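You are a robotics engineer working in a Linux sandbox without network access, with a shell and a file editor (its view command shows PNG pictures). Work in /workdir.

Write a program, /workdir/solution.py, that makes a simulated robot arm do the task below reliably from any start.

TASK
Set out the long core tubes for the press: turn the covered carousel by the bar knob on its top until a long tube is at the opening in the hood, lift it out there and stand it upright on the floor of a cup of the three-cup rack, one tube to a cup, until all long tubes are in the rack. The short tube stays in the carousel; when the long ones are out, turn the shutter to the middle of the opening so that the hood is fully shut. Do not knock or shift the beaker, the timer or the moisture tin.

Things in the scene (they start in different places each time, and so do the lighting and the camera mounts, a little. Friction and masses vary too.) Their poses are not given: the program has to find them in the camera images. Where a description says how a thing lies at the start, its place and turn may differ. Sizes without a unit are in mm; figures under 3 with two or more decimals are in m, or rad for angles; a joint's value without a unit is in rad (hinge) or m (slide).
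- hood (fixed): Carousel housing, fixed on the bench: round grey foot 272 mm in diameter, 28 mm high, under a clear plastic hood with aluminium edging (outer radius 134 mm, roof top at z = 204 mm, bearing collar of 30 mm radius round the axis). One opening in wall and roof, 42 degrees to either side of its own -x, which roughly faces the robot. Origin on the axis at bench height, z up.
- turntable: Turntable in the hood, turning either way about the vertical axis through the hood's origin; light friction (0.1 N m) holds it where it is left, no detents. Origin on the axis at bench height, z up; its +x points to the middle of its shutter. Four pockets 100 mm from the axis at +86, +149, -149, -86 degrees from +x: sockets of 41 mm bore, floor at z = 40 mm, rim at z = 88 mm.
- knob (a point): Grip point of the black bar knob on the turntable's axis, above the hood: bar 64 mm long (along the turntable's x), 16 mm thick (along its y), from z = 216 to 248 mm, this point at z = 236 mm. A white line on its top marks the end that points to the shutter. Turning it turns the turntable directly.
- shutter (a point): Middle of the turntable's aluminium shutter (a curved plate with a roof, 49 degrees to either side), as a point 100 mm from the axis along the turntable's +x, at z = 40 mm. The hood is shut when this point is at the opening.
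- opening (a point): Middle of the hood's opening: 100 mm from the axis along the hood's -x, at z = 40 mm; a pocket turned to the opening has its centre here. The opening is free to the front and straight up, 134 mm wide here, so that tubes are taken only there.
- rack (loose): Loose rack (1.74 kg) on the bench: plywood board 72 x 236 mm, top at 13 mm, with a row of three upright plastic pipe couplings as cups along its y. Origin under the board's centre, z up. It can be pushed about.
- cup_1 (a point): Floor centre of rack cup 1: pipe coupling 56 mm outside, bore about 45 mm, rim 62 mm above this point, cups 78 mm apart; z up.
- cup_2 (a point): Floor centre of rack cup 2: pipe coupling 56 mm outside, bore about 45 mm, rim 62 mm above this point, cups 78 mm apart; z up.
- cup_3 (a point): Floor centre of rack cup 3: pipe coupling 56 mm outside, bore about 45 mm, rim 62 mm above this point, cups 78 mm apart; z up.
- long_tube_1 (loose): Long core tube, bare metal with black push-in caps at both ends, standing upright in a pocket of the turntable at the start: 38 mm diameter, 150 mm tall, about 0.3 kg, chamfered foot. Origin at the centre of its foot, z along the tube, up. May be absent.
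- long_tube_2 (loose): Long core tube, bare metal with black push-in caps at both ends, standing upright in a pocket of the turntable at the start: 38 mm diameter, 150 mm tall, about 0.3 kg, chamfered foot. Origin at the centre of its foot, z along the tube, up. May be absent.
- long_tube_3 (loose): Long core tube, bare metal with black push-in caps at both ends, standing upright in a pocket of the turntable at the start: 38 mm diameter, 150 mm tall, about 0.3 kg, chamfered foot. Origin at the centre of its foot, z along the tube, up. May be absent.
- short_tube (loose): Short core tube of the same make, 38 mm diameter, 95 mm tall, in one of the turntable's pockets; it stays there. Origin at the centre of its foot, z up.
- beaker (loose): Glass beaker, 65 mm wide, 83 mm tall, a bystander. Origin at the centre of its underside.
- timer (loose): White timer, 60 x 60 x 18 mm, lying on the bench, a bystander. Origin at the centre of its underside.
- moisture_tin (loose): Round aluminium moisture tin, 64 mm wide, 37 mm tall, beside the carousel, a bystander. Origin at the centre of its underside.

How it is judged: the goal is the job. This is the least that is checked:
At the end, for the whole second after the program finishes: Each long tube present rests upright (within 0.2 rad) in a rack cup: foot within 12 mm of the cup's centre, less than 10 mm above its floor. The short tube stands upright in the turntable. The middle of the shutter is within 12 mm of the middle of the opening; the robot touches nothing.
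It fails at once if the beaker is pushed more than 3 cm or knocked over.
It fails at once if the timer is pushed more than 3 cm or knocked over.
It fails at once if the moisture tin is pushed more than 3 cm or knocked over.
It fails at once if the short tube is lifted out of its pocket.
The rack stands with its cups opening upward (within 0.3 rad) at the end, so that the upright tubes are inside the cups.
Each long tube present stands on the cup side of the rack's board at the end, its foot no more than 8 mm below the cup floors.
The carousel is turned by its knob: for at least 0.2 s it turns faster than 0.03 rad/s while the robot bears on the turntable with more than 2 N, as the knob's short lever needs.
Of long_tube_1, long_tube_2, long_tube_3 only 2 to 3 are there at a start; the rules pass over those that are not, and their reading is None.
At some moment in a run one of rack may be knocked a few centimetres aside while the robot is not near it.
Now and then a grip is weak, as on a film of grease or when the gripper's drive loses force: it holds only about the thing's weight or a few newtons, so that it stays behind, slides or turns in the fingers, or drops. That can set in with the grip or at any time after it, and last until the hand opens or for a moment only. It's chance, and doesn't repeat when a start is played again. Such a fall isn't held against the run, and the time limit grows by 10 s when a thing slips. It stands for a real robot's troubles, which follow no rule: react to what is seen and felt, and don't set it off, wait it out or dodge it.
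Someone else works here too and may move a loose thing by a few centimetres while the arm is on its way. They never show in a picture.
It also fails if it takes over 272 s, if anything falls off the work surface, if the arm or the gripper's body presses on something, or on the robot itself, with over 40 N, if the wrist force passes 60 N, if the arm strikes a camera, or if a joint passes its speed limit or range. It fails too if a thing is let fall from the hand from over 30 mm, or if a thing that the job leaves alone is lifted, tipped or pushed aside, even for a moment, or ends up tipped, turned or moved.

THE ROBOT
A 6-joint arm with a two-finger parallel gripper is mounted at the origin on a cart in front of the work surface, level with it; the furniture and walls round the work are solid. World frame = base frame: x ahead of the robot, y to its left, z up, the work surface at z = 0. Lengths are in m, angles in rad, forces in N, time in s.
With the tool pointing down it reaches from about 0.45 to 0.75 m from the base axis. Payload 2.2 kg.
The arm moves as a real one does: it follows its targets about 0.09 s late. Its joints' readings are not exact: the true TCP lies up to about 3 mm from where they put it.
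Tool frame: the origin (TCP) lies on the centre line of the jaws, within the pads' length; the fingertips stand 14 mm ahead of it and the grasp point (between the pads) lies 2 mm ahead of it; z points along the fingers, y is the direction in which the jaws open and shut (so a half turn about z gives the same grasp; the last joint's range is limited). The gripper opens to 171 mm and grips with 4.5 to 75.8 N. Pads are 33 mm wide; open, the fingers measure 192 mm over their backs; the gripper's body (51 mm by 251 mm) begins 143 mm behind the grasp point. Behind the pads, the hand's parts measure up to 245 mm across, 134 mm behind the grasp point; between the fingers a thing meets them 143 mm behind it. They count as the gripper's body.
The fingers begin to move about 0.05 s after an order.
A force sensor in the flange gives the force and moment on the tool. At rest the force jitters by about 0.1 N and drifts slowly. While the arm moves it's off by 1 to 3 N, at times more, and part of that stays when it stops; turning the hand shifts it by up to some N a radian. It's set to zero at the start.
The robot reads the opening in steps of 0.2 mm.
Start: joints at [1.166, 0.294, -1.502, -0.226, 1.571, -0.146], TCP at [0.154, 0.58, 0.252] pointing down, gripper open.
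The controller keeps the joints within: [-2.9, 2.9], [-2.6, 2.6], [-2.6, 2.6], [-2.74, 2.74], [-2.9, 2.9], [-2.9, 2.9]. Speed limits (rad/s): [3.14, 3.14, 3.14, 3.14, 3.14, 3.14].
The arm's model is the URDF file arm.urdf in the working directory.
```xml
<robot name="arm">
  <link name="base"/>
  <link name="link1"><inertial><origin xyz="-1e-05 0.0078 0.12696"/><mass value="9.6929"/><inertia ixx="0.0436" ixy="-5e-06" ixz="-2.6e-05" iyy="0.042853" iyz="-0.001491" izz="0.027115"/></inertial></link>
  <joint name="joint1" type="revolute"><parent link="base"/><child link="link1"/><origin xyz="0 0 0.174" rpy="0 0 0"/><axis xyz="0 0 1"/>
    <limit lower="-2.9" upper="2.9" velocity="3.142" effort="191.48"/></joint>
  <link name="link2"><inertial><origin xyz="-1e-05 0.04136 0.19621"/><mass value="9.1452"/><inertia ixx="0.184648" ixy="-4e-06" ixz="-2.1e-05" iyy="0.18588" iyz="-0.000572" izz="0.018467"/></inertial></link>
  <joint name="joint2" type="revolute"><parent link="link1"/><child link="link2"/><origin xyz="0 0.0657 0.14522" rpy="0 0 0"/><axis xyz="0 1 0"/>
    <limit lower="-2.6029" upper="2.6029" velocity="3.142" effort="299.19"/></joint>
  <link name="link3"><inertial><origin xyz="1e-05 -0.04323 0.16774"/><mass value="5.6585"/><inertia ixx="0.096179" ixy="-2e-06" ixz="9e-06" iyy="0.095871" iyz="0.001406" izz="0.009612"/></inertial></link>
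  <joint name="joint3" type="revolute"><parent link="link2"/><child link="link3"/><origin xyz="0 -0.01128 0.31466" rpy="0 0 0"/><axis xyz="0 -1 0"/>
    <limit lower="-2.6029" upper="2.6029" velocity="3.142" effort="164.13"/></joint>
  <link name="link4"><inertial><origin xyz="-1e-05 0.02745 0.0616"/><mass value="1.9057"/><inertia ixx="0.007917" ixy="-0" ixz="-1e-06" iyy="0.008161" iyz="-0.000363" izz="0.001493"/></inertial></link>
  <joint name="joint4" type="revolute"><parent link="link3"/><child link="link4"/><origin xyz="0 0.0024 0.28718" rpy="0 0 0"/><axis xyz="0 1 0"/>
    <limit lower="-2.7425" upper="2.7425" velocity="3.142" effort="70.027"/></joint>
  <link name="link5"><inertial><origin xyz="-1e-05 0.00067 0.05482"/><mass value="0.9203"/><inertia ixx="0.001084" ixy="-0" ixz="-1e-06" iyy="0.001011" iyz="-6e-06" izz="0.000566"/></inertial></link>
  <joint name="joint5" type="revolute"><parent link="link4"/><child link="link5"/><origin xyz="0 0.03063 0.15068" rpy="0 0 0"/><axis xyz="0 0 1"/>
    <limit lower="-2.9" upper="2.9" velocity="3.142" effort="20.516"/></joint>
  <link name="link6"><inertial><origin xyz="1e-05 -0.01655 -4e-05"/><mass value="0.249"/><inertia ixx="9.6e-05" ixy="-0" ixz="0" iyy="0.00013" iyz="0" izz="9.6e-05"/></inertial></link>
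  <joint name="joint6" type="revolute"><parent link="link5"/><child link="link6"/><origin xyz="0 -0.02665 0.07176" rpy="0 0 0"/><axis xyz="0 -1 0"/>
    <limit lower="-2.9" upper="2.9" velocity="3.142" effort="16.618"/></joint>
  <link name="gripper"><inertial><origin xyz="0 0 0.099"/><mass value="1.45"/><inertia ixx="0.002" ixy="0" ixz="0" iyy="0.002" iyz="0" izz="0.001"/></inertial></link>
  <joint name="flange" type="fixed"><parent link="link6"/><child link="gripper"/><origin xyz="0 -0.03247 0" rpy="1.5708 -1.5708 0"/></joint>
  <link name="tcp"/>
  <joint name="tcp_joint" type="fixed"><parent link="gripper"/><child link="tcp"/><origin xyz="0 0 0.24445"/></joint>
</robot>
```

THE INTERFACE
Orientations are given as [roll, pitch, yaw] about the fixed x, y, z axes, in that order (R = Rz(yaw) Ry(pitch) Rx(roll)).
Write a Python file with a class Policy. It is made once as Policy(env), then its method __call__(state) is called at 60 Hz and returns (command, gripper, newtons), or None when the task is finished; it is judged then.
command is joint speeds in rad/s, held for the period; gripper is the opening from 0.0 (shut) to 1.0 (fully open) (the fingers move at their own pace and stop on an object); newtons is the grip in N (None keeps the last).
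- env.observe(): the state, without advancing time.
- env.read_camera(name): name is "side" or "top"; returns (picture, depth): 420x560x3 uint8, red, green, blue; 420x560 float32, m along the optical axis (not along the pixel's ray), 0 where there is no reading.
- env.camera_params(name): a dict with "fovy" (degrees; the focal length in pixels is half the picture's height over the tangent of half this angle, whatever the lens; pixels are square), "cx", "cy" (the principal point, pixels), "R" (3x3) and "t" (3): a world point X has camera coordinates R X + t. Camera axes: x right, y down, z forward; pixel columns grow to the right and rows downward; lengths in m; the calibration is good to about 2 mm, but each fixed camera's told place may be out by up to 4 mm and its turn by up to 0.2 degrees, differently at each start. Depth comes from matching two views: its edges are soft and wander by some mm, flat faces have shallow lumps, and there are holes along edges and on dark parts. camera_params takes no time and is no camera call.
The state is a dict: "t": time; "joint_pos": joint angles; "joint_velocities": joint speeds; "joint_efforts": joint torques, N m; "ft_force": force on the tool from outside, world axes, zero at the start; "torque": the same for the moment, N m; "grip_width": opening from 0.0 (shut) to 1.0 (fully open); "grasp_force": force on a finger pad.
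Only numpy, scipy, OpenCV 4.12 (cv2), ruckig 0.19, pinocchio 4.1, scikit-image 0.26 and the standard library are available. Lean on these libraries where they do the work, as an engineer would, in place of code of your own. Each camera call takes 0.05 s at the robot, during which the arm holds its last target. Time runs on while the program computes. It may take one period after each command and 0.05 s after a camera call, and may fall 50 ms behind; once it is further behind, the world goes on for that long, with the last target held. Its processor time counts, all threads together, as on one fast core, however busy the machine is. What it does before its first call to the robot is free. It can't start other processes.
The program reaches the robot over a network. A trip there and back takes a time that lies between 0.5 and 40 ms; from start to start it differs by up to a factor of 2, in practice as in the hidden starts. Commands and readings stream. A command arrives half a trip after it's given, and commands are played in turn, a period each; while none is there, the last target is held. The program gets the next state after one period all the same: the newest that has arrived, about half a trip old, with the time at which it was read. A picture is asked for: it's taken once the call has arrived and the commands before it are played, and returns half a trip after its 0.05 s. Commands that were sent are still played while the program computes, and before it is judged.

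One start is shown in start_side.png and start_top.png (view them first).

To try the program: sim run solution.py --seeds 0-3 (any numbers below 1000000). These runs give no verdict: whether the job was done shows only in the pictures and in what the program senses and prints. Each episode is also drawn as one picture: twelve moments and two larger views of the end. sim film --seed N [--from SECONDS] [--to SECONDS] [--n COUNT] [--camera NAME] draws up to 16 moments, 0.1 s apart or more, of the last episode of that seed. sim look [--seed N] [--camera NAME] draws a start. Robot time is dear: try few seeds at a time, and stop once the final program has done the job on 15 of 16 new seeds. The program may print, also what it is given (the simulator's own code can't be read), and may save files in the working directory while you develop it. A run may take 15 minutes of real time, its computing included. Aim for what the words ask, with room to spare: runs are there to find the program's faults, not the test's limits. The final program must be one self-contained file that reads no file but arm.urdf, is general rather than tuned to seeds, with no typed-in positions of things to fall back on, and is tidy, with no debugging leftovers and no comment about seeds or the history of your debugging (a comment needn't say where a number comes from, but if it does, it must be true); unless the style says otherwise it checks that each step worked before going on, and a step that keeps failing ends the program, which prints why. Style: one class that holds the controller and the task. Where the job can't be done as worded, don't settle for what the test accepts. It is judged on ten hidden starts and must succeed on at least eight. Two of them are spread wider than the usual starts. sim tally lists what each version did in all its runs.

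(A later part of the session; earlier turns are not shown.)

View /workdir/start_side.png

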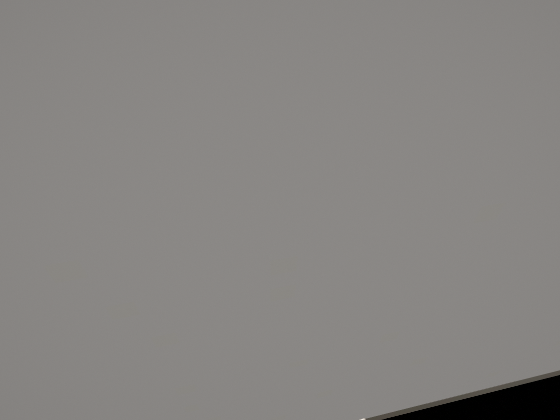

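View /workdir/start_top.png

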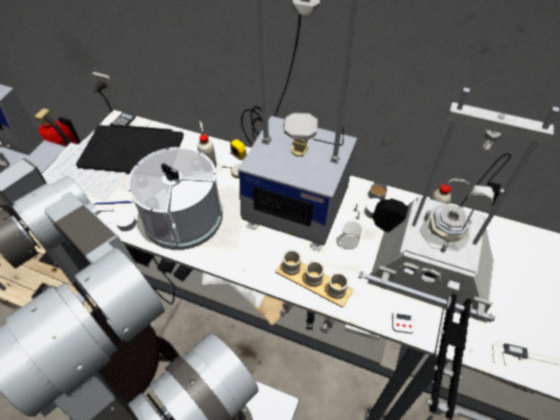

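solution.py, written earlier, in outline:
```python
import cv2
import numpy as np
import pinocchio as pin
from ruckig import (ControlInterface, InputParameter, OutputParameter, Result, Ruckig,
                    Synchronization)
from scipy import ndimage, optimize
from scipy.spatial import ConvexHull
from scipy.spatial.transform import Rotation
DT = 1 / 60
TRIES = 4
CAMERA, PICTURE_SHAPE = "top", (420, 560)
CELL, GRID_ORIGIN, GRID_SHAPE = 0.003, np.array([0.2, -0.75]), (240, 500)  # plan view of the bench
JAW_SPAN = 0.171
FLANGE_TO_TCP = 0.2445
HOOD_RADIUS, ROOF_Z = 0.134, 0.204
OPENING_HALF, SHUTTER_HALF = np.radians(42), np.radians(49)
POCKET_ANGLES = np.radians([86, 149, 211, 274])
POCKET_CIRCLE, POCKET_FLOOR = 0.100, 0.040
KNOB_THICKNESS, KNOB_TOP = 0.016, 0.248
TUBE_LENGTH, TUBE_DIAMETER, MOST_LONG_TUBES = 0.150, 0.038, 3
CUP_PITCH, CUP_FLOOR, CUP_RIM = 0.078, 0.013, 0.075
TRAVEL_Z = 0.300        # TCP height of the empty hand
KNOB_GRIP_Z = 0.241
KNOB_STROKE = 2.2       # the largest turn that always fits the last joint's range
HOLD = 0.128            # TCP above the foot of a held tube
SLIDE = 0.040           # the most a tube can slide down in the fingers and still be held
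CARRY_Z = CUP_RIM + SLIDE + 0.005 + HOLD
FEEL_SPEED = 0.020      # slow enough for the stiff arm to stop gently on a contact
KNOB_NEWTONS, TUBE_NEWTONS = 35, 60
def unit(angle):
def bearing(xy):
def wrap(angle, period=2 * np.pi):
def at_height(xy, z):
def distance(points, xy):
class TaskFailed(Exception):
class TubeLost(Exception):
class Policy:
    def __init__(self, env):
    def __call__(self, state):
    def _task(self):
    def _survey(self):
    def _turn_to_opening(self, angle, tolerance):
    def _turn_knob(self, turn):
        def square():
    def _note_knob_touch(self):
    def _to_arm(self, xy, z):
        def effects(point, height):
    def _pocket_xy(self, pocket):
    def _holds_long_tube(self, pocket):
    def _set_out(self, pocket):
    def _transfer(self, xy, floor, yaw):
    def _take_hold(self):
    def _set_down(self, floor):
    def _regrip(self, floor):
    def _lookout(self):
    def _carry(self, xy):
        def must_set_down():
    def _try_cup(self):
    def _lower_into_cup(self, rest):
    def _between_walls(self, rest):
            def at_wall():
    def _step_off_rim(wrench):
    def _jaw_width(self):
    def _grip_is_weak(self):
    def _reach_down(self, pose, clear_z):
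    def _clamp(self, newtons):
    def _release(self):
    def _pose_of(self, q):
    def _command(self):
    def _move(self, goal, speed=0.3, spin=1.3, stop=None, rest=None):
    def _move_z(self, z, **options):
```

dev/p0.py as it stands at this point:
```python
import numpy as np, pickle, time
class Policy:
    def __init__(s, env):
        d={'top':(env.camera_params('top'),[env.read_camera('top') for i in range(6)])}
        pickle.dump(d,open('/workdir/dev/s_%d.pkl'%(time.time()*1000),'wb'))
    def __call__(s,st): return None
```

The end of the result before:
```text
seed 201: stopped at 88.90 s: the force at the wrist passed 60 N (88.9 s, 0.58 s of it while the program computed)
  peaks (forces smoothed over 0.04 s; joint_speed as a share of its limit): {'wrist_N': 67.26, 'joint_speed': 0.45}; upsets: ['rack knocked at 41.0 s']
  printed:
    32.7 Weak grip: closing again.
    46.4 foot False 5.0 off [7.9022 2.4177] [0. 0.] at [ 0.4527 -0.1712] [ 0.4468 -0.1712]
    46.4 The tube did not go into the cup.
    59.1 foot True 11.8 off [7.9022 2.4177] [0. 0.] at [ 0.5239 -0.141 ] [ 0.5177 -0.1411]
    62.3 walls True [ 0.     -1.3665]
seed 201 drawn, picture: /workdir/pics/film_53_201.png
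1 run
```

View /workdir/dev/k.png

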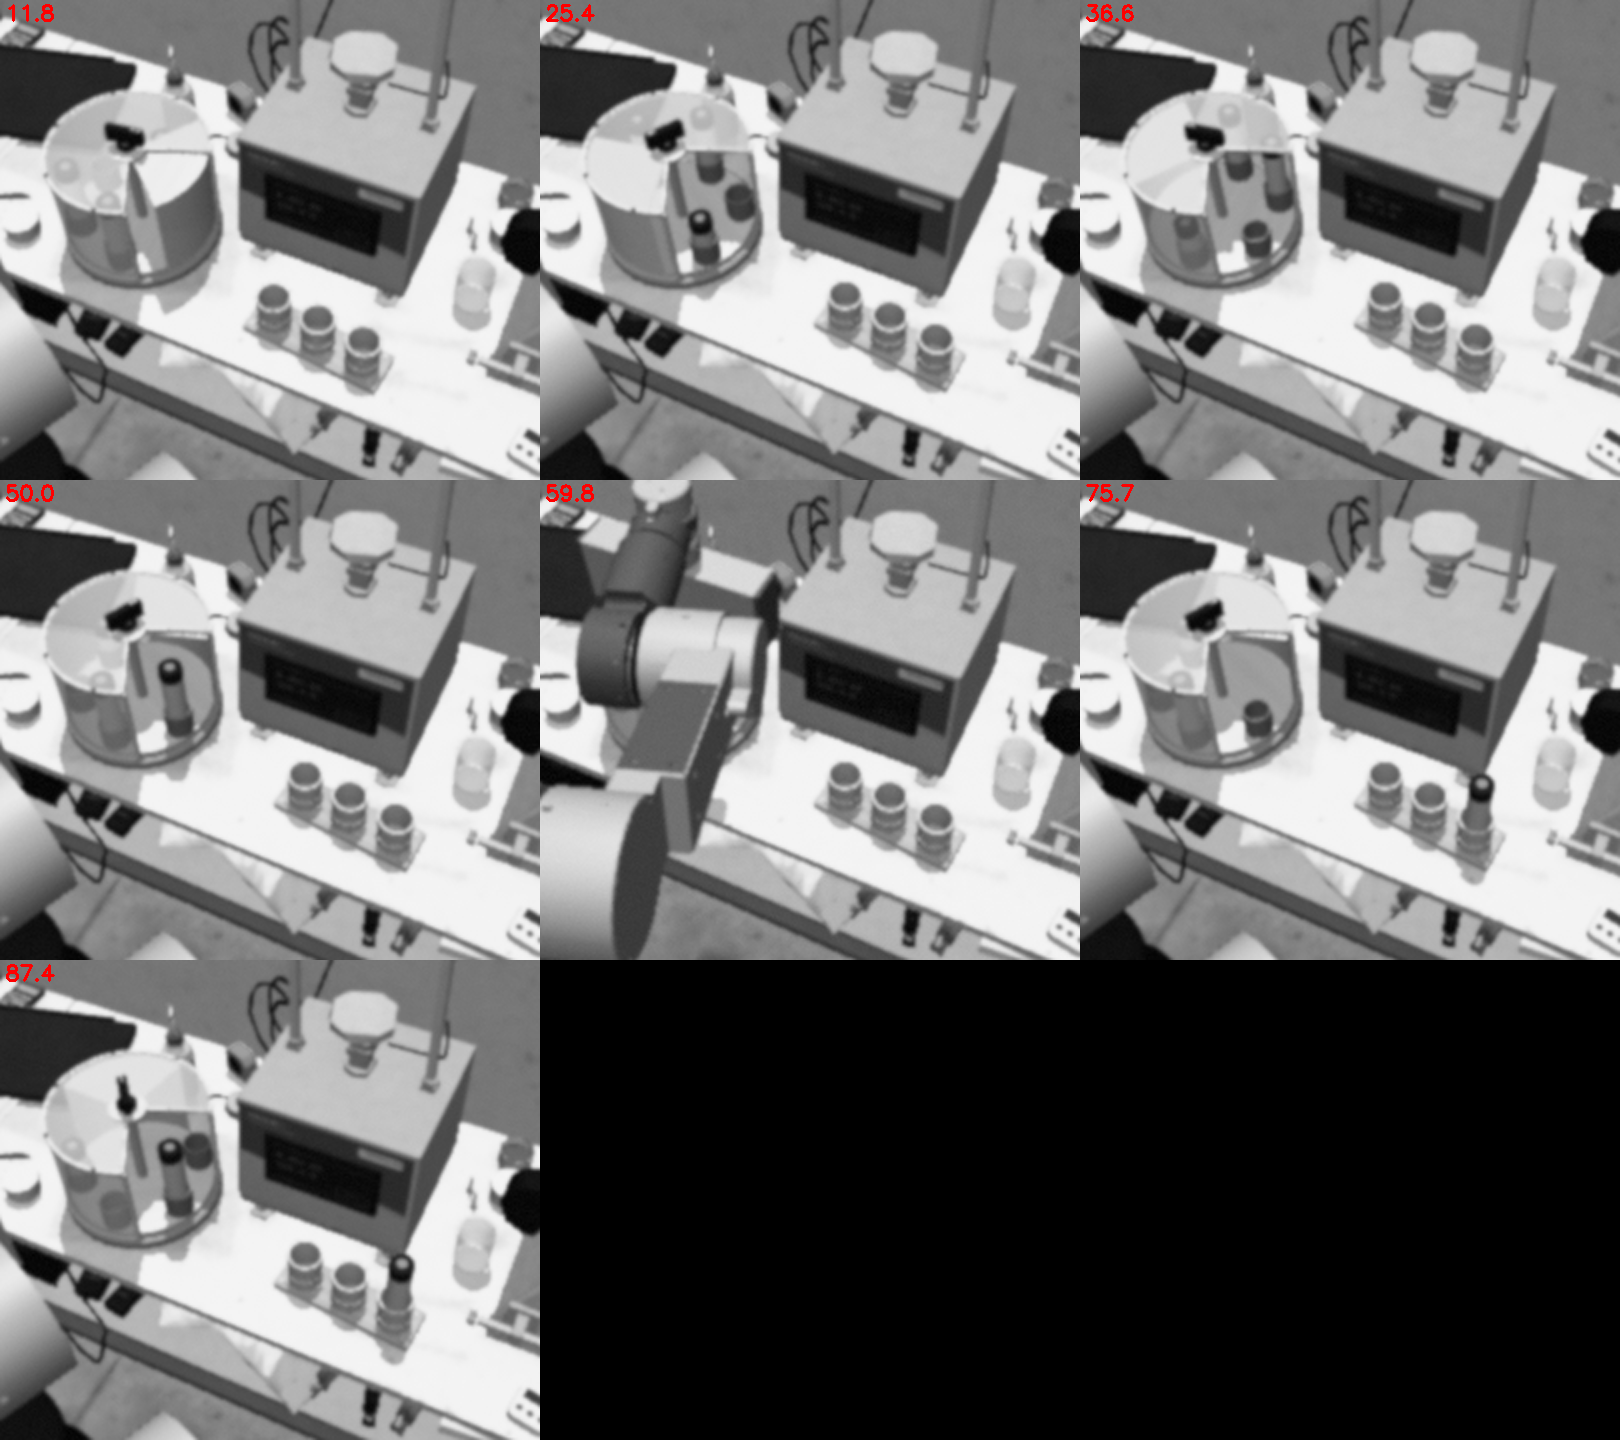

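```bash
cd /workdir; sim film --seed 201 --from 77 --to 88.9 --n 9 --camera top; sed -i 's/if r is None or st\[.t.\]>270:/if r is not None and np.linalg.norm(st["ft_force"])>35 or r is None or st["t"]>270:/' dev/tail.py; tail -5 dev/tail.py
```

View /workdir/pics/film_53_201.png

```text
picture: /workdir/pics/part_2_201.png
        s.log.append(np.r_[st["t"],s.pose,0,s._pose_of(st["joint_pos"]),0,st['ft_force'],st['torque'],st['grip_width']*.171,st['grasp_force'],s.jaw_target,s.newtons,st['joint_pos'],s.trim])
        if r is not None and np.linalg.norm(st["ft_force"])>35 or r is None or st["t"]>270:
            n='/workdir/dev/log/%d.pkl'%(time.time()*10%1e7); builtins.print(n)
            pickle.dump(dict(log=np.array(s.log),looks=s.looks,msgs=s.msgs,params=s.env.camera_params('top')),open(n,'wb')); return None
        return r
```

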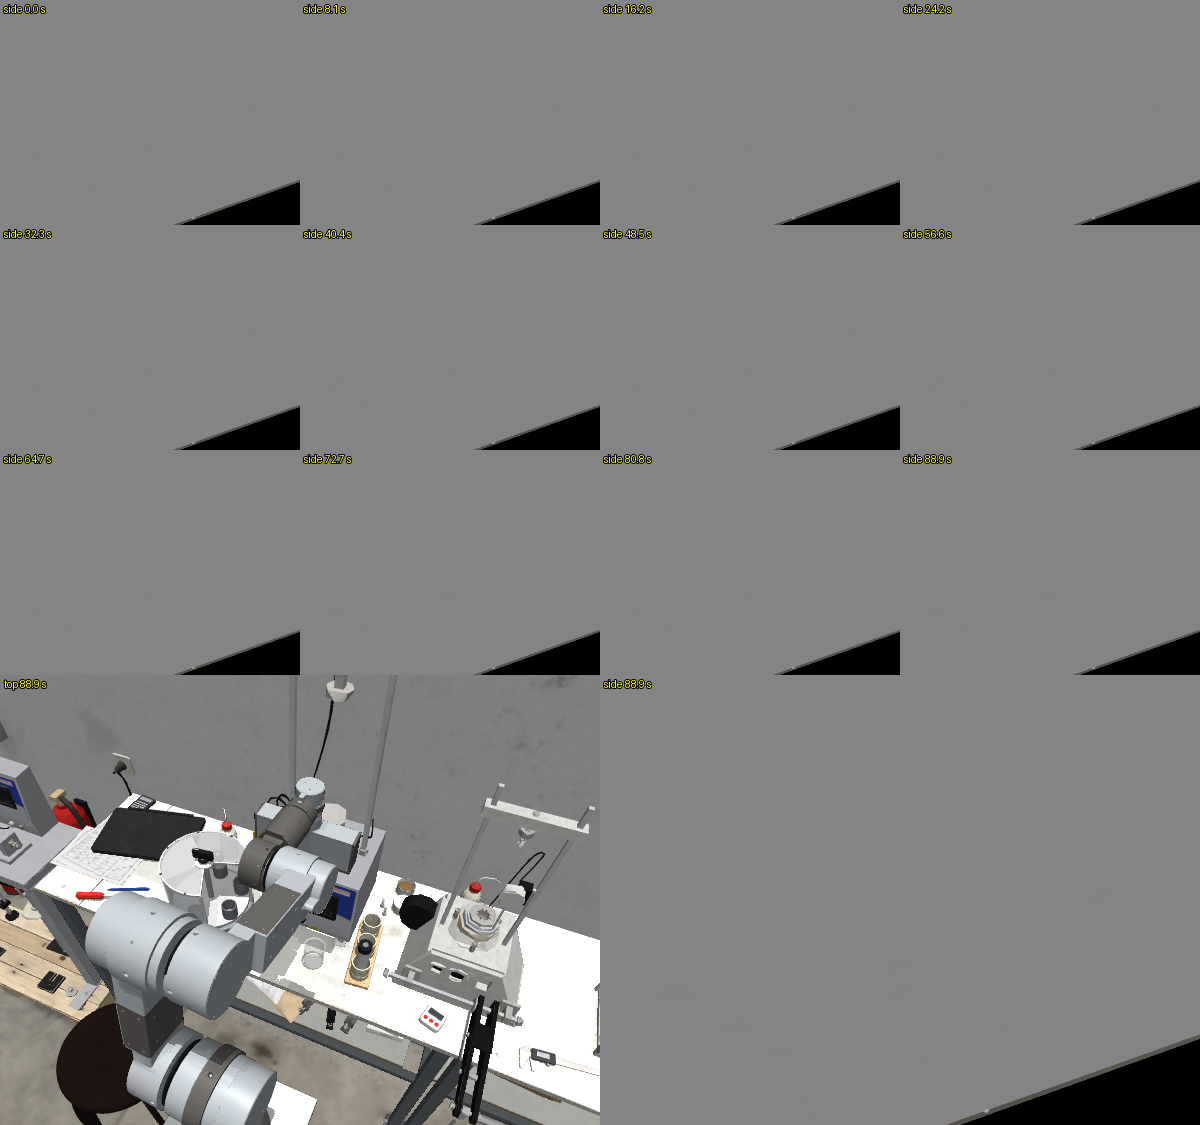

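```bash
cd /workdir; mkdir -p dev/looks; time (for s in $(seq 300 379); do p=$(sim look --seed $s --camera top | awk '{print $2}'); mv $p dev/looks/$s.png; done); python - <<'E'
import cv2,numpy as np
for k,a in enumerate((300,340)):
    V=[]
    for s in range(a,a+40):
        im=cv2.imread(f'dev/looks/{s}.png')[125:345,95:455].copy(); cv2.putText(im,str(s),(3,15),0,.5,(0,0,255),2); V.append(im)
    cv2.imwrite(f'dev/k{k}.png',np.vstack([np.hstack(V[i:i+5]) for i in range(0,40,5)]))
E
```

View /workdir/dev/k0.png

View /workdir/dev/k1.png

```text

real	6m5.815s
user	0m2.618s
sys	0m0.736s
```

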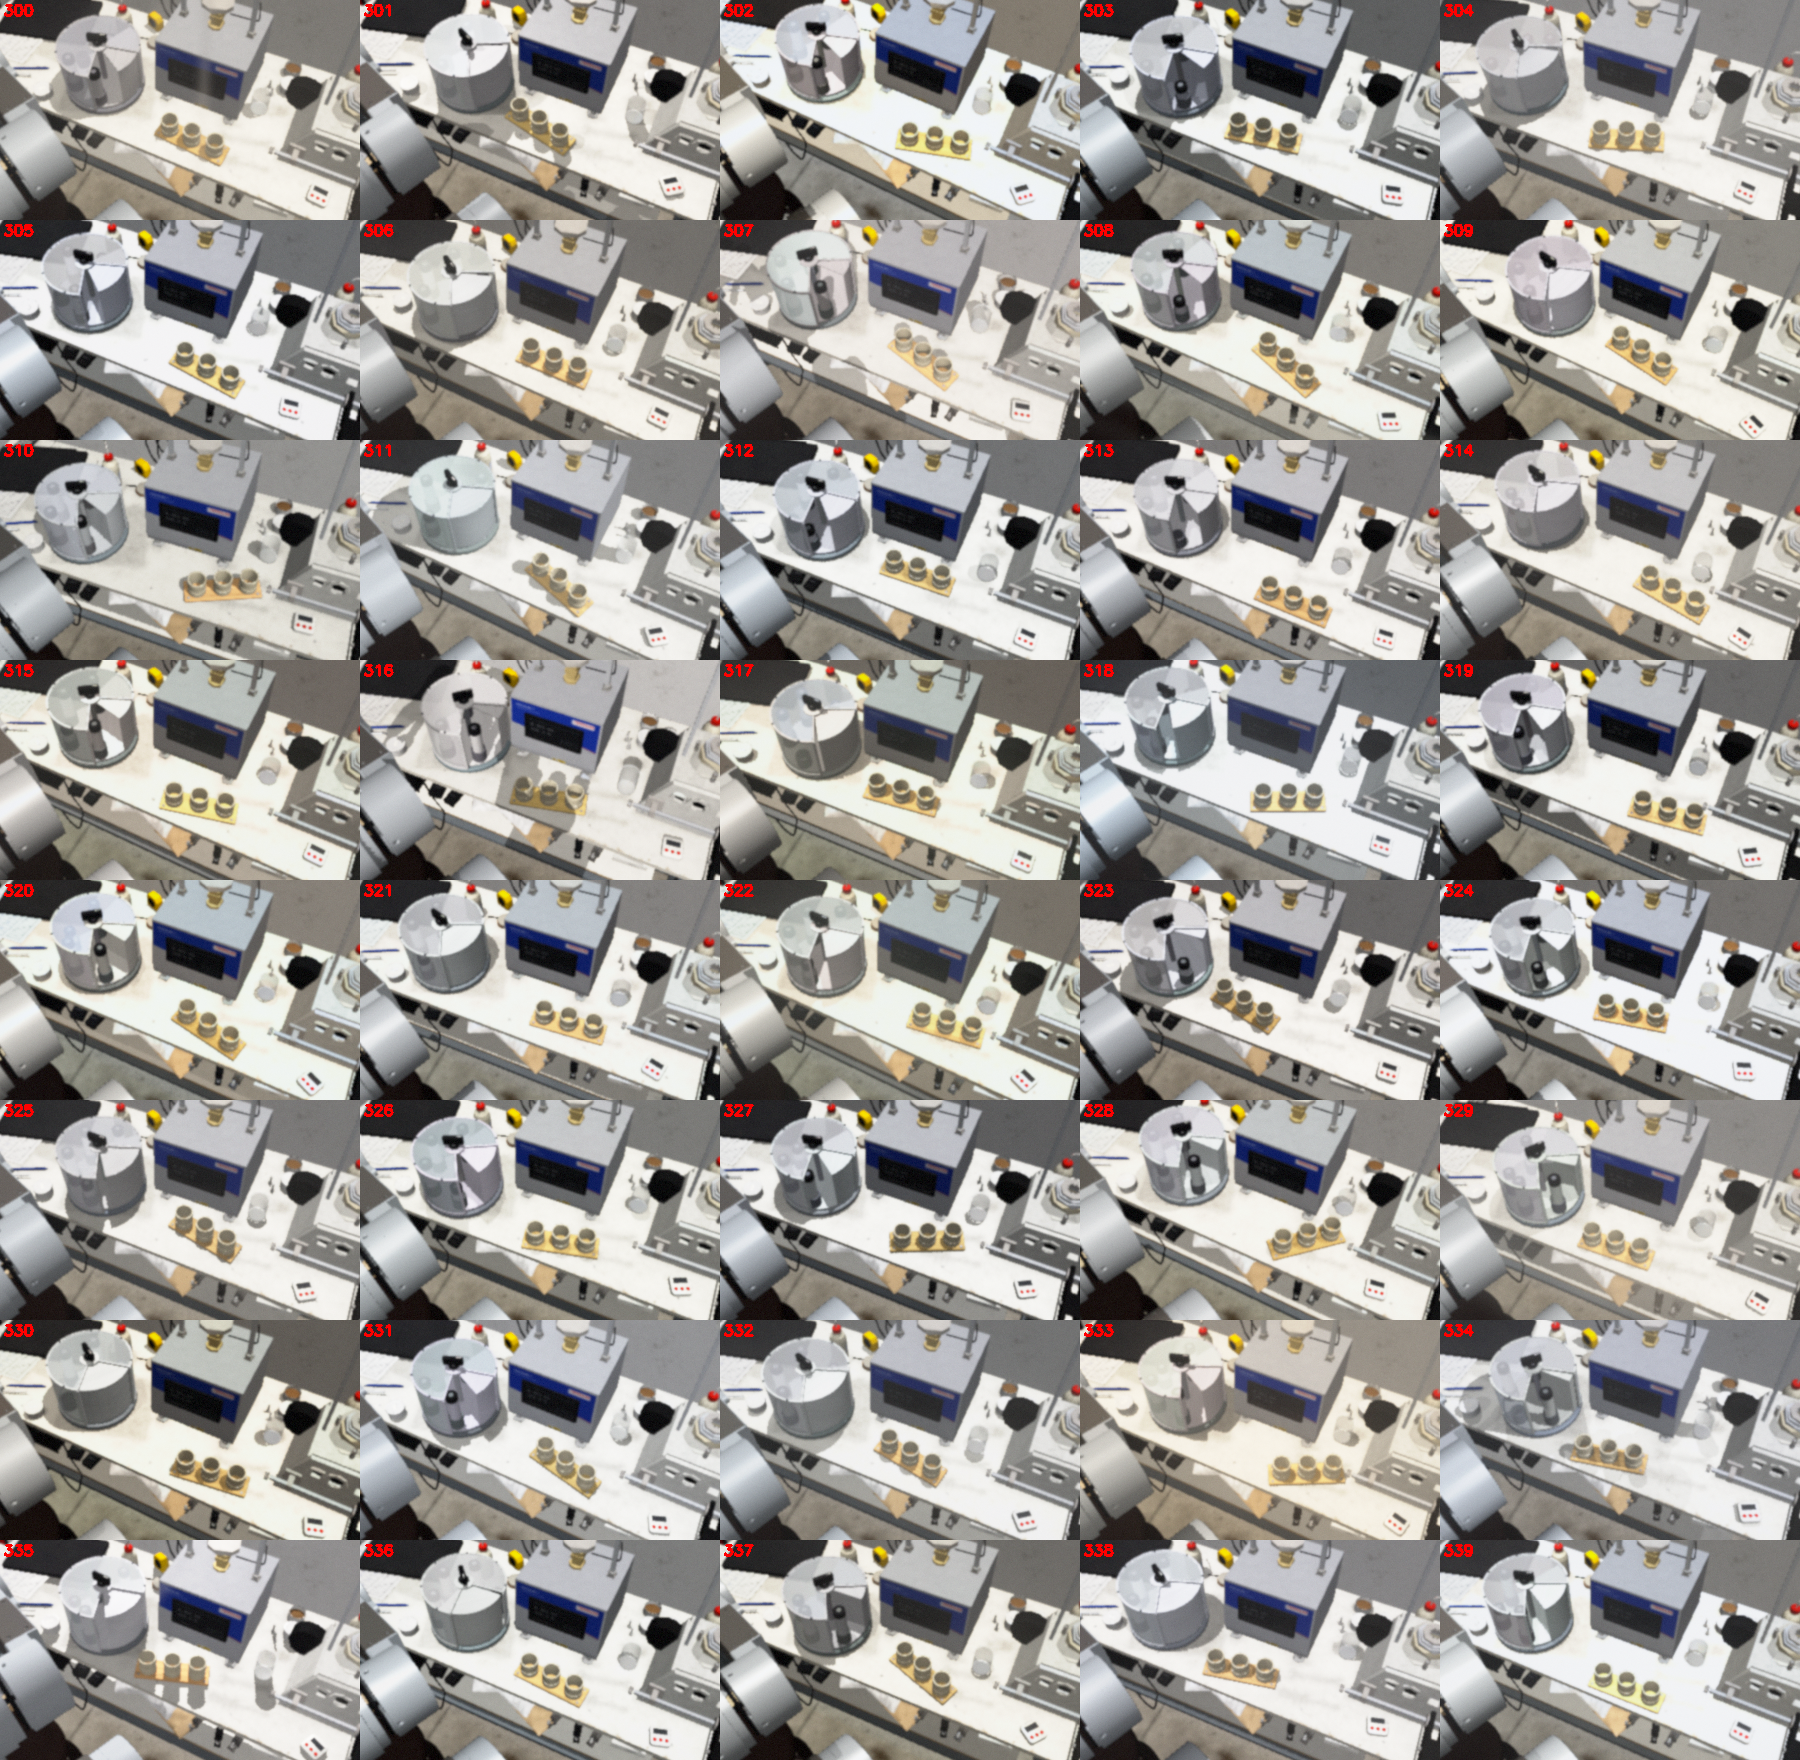

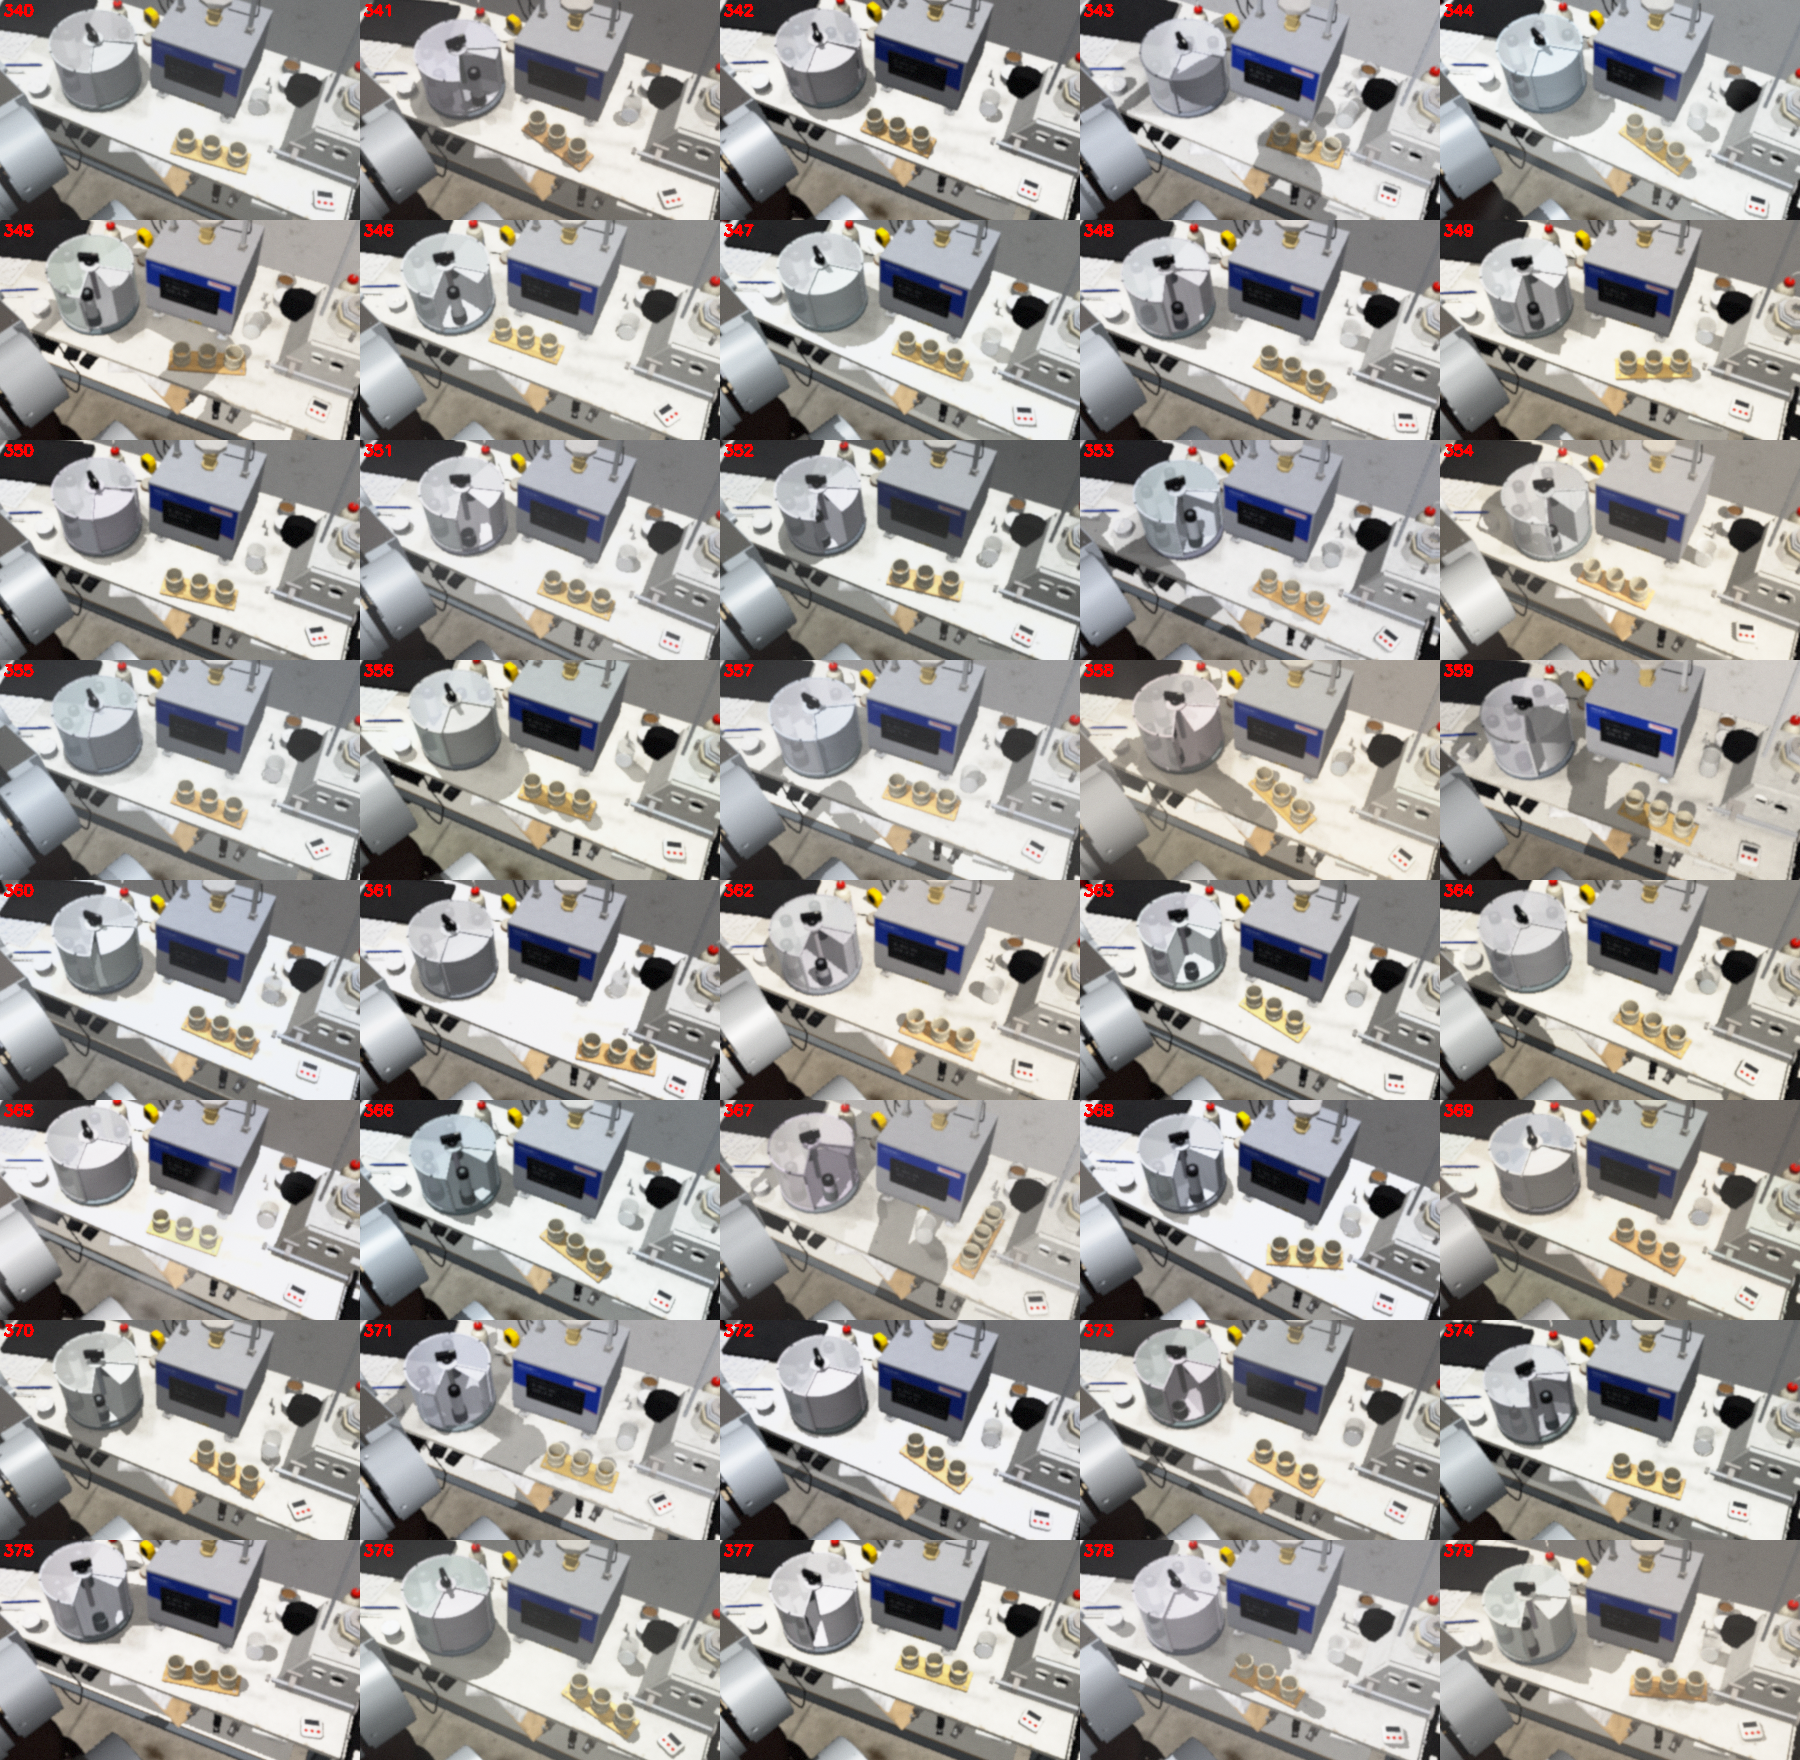

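```bash
cd /workdir; mkdir -p dev/hard; for s in 201 301 307 316 334 343 345 354 358 359 361 367 371 378; do sed "s#/workdir/dev/s_%d.pkl'%(time.time()\*1000)#/workdir/dev/hard/$s.pkl'#" dev/p0.py > dev/p1.py; sim run dev/p1.py --seeds $s >/dev/null; done; cat > dev/e6.py <<'E'
import sys; sys.path.insert(0,'.')
from solution import *
import pickle,glob
np.set_printoptions(precision=1,suppress=True,linewidth=200)
class Env:
    def __init__(s,f): s.p,s.fr=pickle.load(open(f,'rb'))['top']; s.i=0
    def observe(s): return dict(joint_pos=[1.166, 0.294, -1.502, -0.226, 1.571, -0.146],t=0)
    def camera_params(s,n): return s.p
    def read_camera(s,n): s.i+=1; return s.fr[s.i%6]
def start(f):
    s=Policy(Env(f)); s._look(); s._level_camera(); s._locate_carousel(); return s
if __name__=='__main__':
  V=[]
  for f in sorted(glob.glob('dev/hard/*.pkl')):
    s=start(f); o=s._fit_rims; g=[]
    s._fit_rims=lambda c,y:(g.append((c,y)),o(c,y))[1]
    s._locate_rack(); c=s.cups
    print(f[-7:-4],s.hood*1e3,np.degrees([s.table_yaw,s.open_dir])%360,'%.2f'%s._roof_mismatch(s.table_yaw),'rack',c[1]*1e3,(c[1]-g[0][0])*1e3,np.degrees(wrap(bearing(c[2]-c[0])-g[0][1],np.pi)).round(1))
    k=5;u,v=s._project(at_height(c[1],.06)).round().astype(int)
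    im=cv2.resize(s.env.fr[0][0][v-35:v+35,u-45:u+45,::-1],None,fx=k,fy=k,interpolation=cv2.INTER_CUBIC)
    for p in s._project(at_height(c[:,None]+.0253*unit(np.arange(12)*np.pi/6),.075)).reshape(-1,2): cv2.circle(im,((p-[u-45,v-35]+.5)*k).astype(int),1,(0,0,255),-1)
    u,v=s._project(at_height(s.hood,.232)).round().astype(int)
    kn=cv2.resize(s.env.fr[0][0][v-14:v+14,u-14:u+14,::-1],None,fx=4,fy=4,interpolation=cv2.INTER_CUBIC)
    a,b=((s._project(at_height(s.hood+np.outer([-1,1],.032*unit(s.table_yaw)),.248))-[u-14,v-14]+.5)*4).astype(int); cv2.arrowedLine(kn,a,b,(0,0,255))
    im[-112:,:112]=kn; cv2.putText(im,f[-7:-4],(3,18),0,.6,(255,0,0),2); V.append(im)
  V+=[V[0]*0]*(-len(V)%4)
  cv2.imwrite('dev/k.png',np.vstack([np.hstack(V[i:i+4]) for i in range(0,len(V),4)]))
E
python dev/e6.py
```

View /workdir/dev/k.png

```text
201 [578.6 385.9] [278.6 243. ] 0.07 rack [ 524.5 -163. ] [-2.5 -1. ] 0.1
301 [564.2 365.4] [241.3 259.5] 0.05 rack [487.3  83.1] [-0.7 -0.9] -0.4
307 [567.2 395.8] [316.2 249.5] 0.03 rack [488.  -27.7] [-3.  -0.7] -2.1
316 [577.9 358.4] [313.3 242.5] 0.03 rack [466.7  25.7] [-3.3  1.7] -2.4
334 [566.  380.2] [316.6 236.5] 0.03 rack [469.5  83.2] [-0.5 -0.8] -0.9
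343 [567.4 357.9] [236.9 238. ] 0.00 rack [506.8 -86.6] [-2.2  0.4] 0.4
345 [572.7 379.1] [286.1 236. ] 0.08 rack [495.1 -39. ] [-1.9 -0. ] -1.2
354 [568.4 363.5] [304.1 252.5] 0.03 rack [455.   70.6] [-3.  -4.4] -0.8
358 [569. 391.] [282.4 246. ] 0.07 rack [491.7  -0.6] [-2.3 -0.6] 0.5
359 [566.5 396.8] [277.2 251.5] 0.07 rack [457.2 -76.7] [-6.8 -1.7] 0.8
361 [563.  380.5] [245.3 235.5] 0.05 rack [ 465.3 -215.2] [-1.7  0.8] 1.3
367 [557.6 414. ] [320.2 243. ] 0.03 rack [ 564.7 -159. ] [-4.3 -0. ] -1.7
371 [562.3 409.5] [304.5 232. ] 0.05 rack [474.1 -73.1] [-4.9 -1.1] 0.5
378 [561.6 357.6] [238.8 233.5] 0.00 rack [457.3  12.9] [-3.7  0.9] -0.4
```

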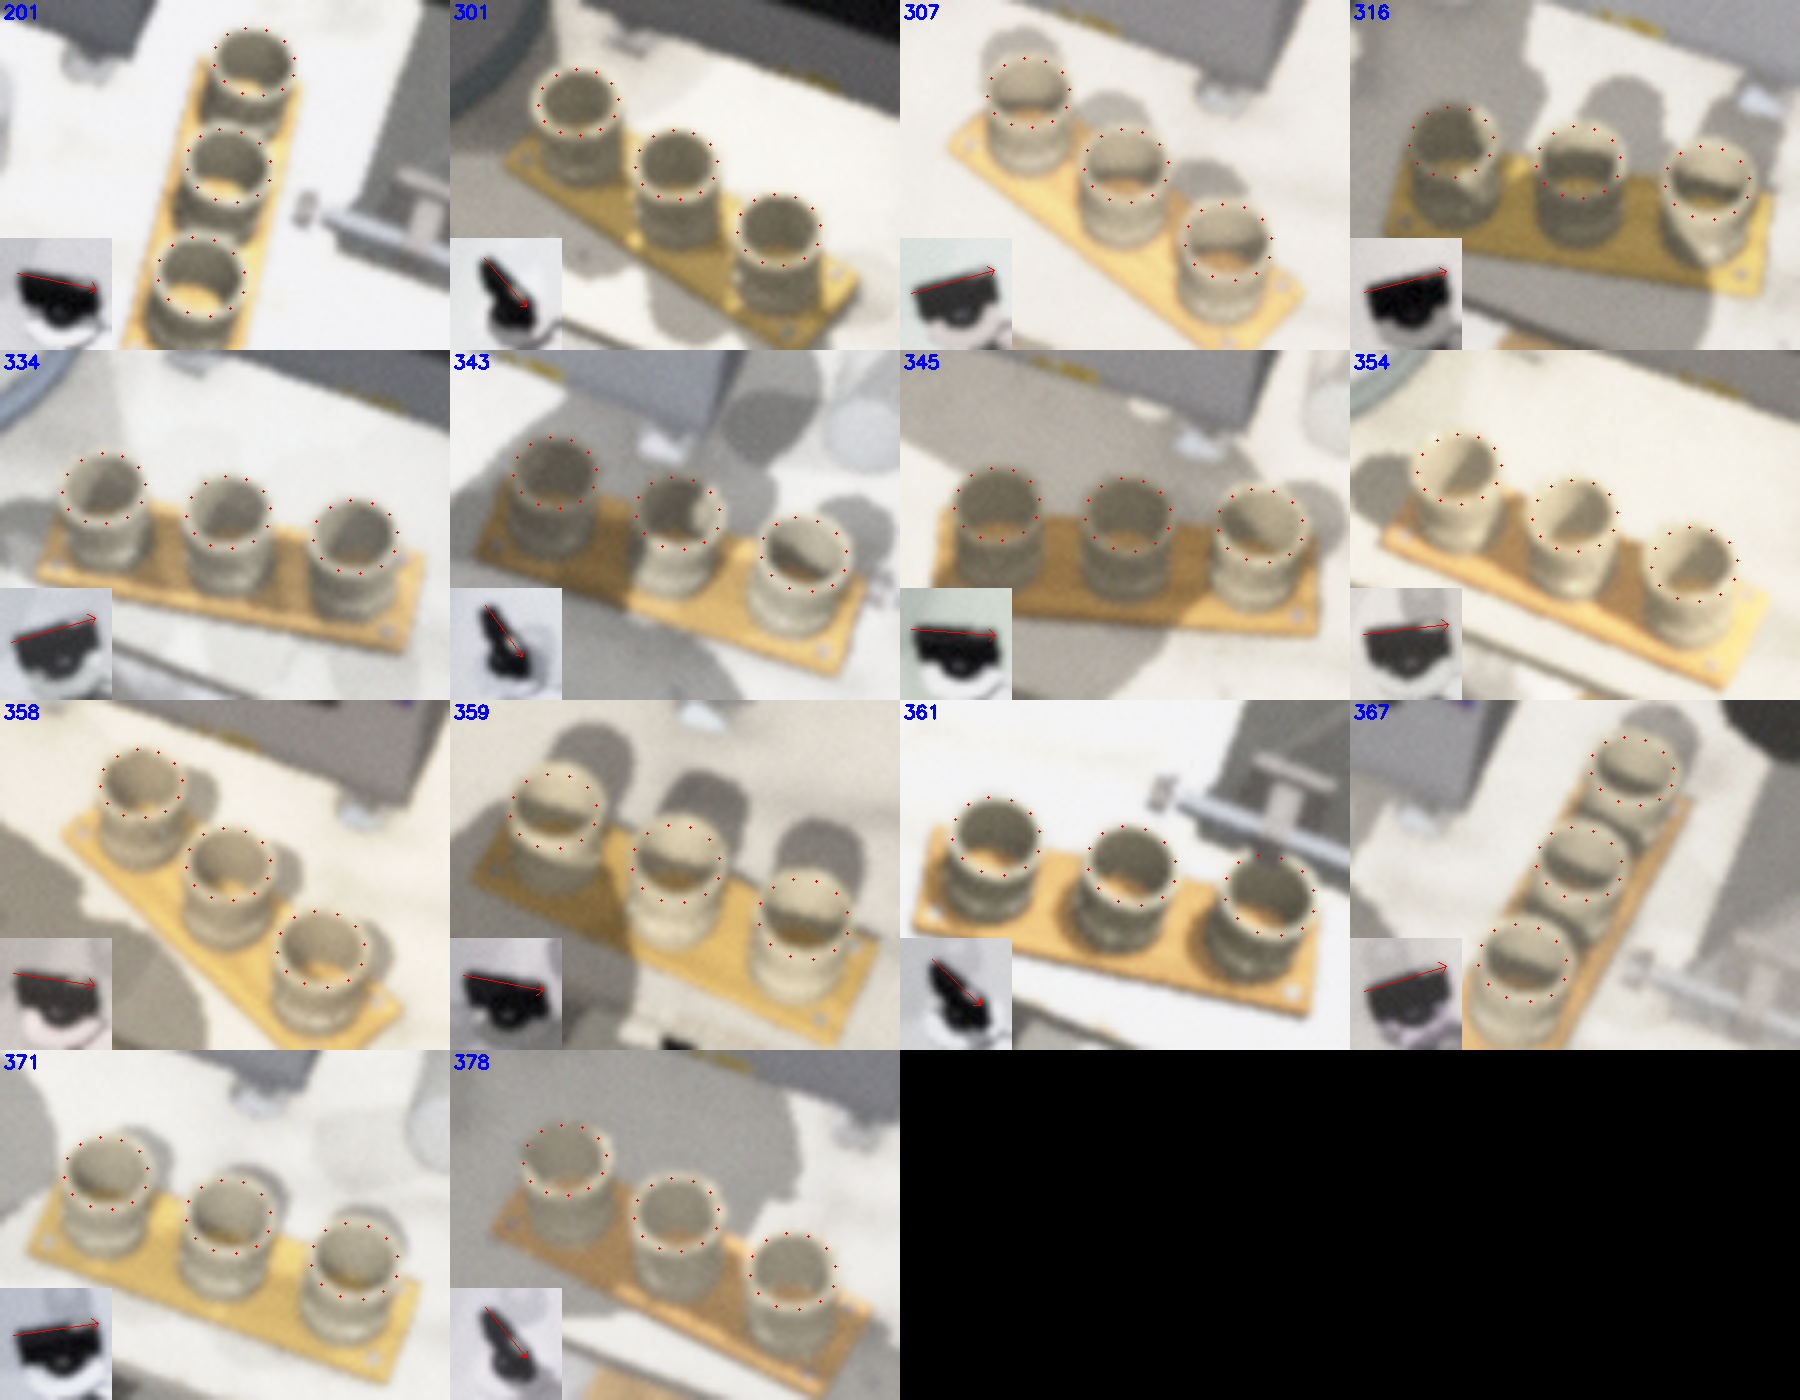

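```bash
cd /workdir; cat > dev/e7.py <<'E'
from e6 import *
import off
def mk(centre,yaw):
    def cups(m): return centre+m[:2]/1000+CUP_PITCH*np.outer([-1,0,1],unit(yaw+m[2]/1000/CUP_PITCH))
    return cups
def nm(cost): return optimize.minimize(cost,np.zeros(3),method='Nelder-Mead',options={"initial_simplex":np.vstack([-np.ones(3),2*np.eye(3)]),"xatol":.05,"fatol":.01}).x
def depthfit(s,centre,yaw):
    cups=mk(centre,yaw); P=s.cloud[(s.cloud[...,2]>.03)&(s.cloud[...,2]<.07)]; d=np.stack([distance(P,c) for c in cups(np.zeros(3))]); k=d.argmin(0); m=d.min(0)<.036; P=P[m];k=k[m]
    out=((P[:,:2]-cups(np.zeros(3))[k])@unit(bearing(s.eye[:2]-centre)))>0
    return cups(optimize.least_squares(lambda x:(distance(P,cups(x)[k])-np.where(out,.028,.0225))*1e3,np.zeros(3),loss='cauchy',f_scale=2).x)
def chroma(s,centre,yaw,z0=.004,wb=1,wc=1,rc=.028):
    cups=mk(centre,yaw)
    S=ndimage.spline_filter((s.rgb[...,0]-s.rgb[...,2])/(s.rgb.sum(2)+1))
    # rack frame: a along the row
    a=np.arange(-.11,.111,.004); b=np.arange(-.028,.029,.004)
    pts=np.vstack([np.c_[a,0*a+k*.036] for k in(-1,1)]+[np.c_[0*b+k*.118,b] for k in(-1,1)])
    nrm=np.vstack([np.tile([0,k],(len(a),1)) for k in(-1,1)]+[np.tile([k,0],(len(b),1)) for k in(-1,1)]).astype(float)
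    R=lambda y:np.array([unit(y),unit(y+np.pi/2)])
    to=R(yaw)@unit(bearing(s.eye[:2]-centre)); z=np.where(nrm@to>0,z0,.013); w=np.full(len(z),wb)
    sp=unit(np.radians(np.arange(0,360,8))); sp=sp[sp@to>0]
    for k in(-1,0,1): pts=np.vstack([pts,[k*.078,0]+rc*sp]); nrm=np.vstack([nrm,-sp]); z=np.r_[z,np.full(len(sp),.013)]; w=np.r_[w,np.full(len(sp),wc)]
    def X(m,o): return at_height(centre+m[:2]/1000+(pts+o*nrm)@R(yaw+m[2]/78),z)
    ok=~(s._sample(s.cloud[...,2],X(np.zeros(3),-.004))>.035)
    return cups(nm(lambda m:-np.sum(w*ok*np.tanh((s._sample(S,X(m,-.003),3)-s._sample(S,X(m,.003),3))/.15))))
D=[]
import copy
def add(s,tag):
    o=Policy._fit_rims; g=[]
    s._fit_rims=lambda c,y:(g.append((c,y)),o(s,c,y))[1]; s._locate_rack(); D.append((tag,copy.copy(s),*g[0],o(s,*g[0])))
for f in sorted(glob.glob('dev/s_*.pkl'))+sorted(glob.glob('dev/hard/*.pkl')):
    s=start(f); s.rgb=np.mean([x[0] for x in s.env.fr[:2]],0); add(s,f[-7:-4] if 'hard' in f else 'n')
for f in sorted(glob.glob('dev/old/*.pkl'))[1:]:
    for i,(s,l) in enumerate(off.looks(f)):
        if l['pose'][1]>.2 and l['t']>40 and i%2: add(s,'f')
T=np.array([d[0] for d in D])
def ev(name,fn):
    E=np.array([fn(s,c,y)-r for t,s,c,y,r in D])*1e3
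    print(name,*[(t,E[T==t].mean((0,1)),E[T==t].std((0,1)),abs(E[T==t]).max().round(1)) for t in 'nf']); return E
A=ev('depth',depthfit)
B=ev('both',chroma); C=ev('board',lambda *a:chroma(*a,wc=0)); ev('board0',lambda *a:chroma(*a,wc=0,z0=0));F=ev('cups',lambda *a:chroma(*a,wb=0))
for i,t in enumerate(T):
    if len(t)>1: print(t,A[i].mean(0),B[i].mean(0),C[i].mean(0),F[i].mean(0))
E
python dev/e7.py
```

```text
depth ('n', array([2.9, 0.9]), array([0.9, 0.7]), np.float64(4.7)) ('f', array([3.5, 0.4]), array([1.1, 0.8]), np.float64(6.3))
both ('n', array([2.9, 0.8]), array([0.6, 0.8]), np.float64(4.1)) ('f', array([3.2, 1. ]), array([1., 1.]), np.float64(5.6))
board ('n', array([1.9, 0.1]), array([0.4, 0.3]), np.float64(2.8)) ('f', array([2.3, 0.2]), array([0.9, 0.7]), np.float64(4.1))
board0 ('n', array([4. , 0.3]), array([0.4, 0.3]), np.float64(4.9)) ('f', array([4.4, 0.4]), array([1.1, 0.8]), np.float64(6.6))
cups ('n', array([4.6, 1.3]), array([1.2, 1. ]), np.float64(6.5)) ('f', array([4.9, 1.4]), array([1.5, 1.3]), np.float64(8.3))
201 [ 4.2 -0. ] [5.3 0.9] [3.6 0.7] [7.  1.1]
301 [3.5 0.6] [2.5 1.3] [2.3 0.5] [2.7 1.9]
307 [3.7 2.2] [4.2 1.9] [3.1 1.4] [6.5 2.1]
316 [4.7 0. ] [4.  0.6] [3.7 0.1] [4.9 1.2]
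334 [2.9 1.5] [2.3 2. ] [2.  1.7] [3.1 2.4]
343 [ 3.3 -0.5] [2.8 0.6] [ 2.4 -0.1] [3.8 1.3]
345 [3.2 0.9] [2.3 0.3] [2.1 0.2] [2.7 0.5]
354 [4.  3.8] [3.  3.4] [2.2 3. ] [4.8 4. ]
358 [3.2 1.9] [3.  1.3] [2.2 0.7] [4.3 1.6]
359 [7.4 0.9] [5.8 1. ] [5.9 1. ] [5.7 1.1]
361 [ 2.8 -0.9] [3.3 1. ] [2.6 0.6] [4.7 1.3]
367 [4.8 1.5] [5.4 0.3] [4.6 0.4] [6.4 0. ]
371 [5.3 1.1] [4. 1.] [3.6 0.6] [4.7 1.4]
378 [3.7 0.6] [2.6 0. ] [ 2.5 -0.1] [2.8 0.2]
```

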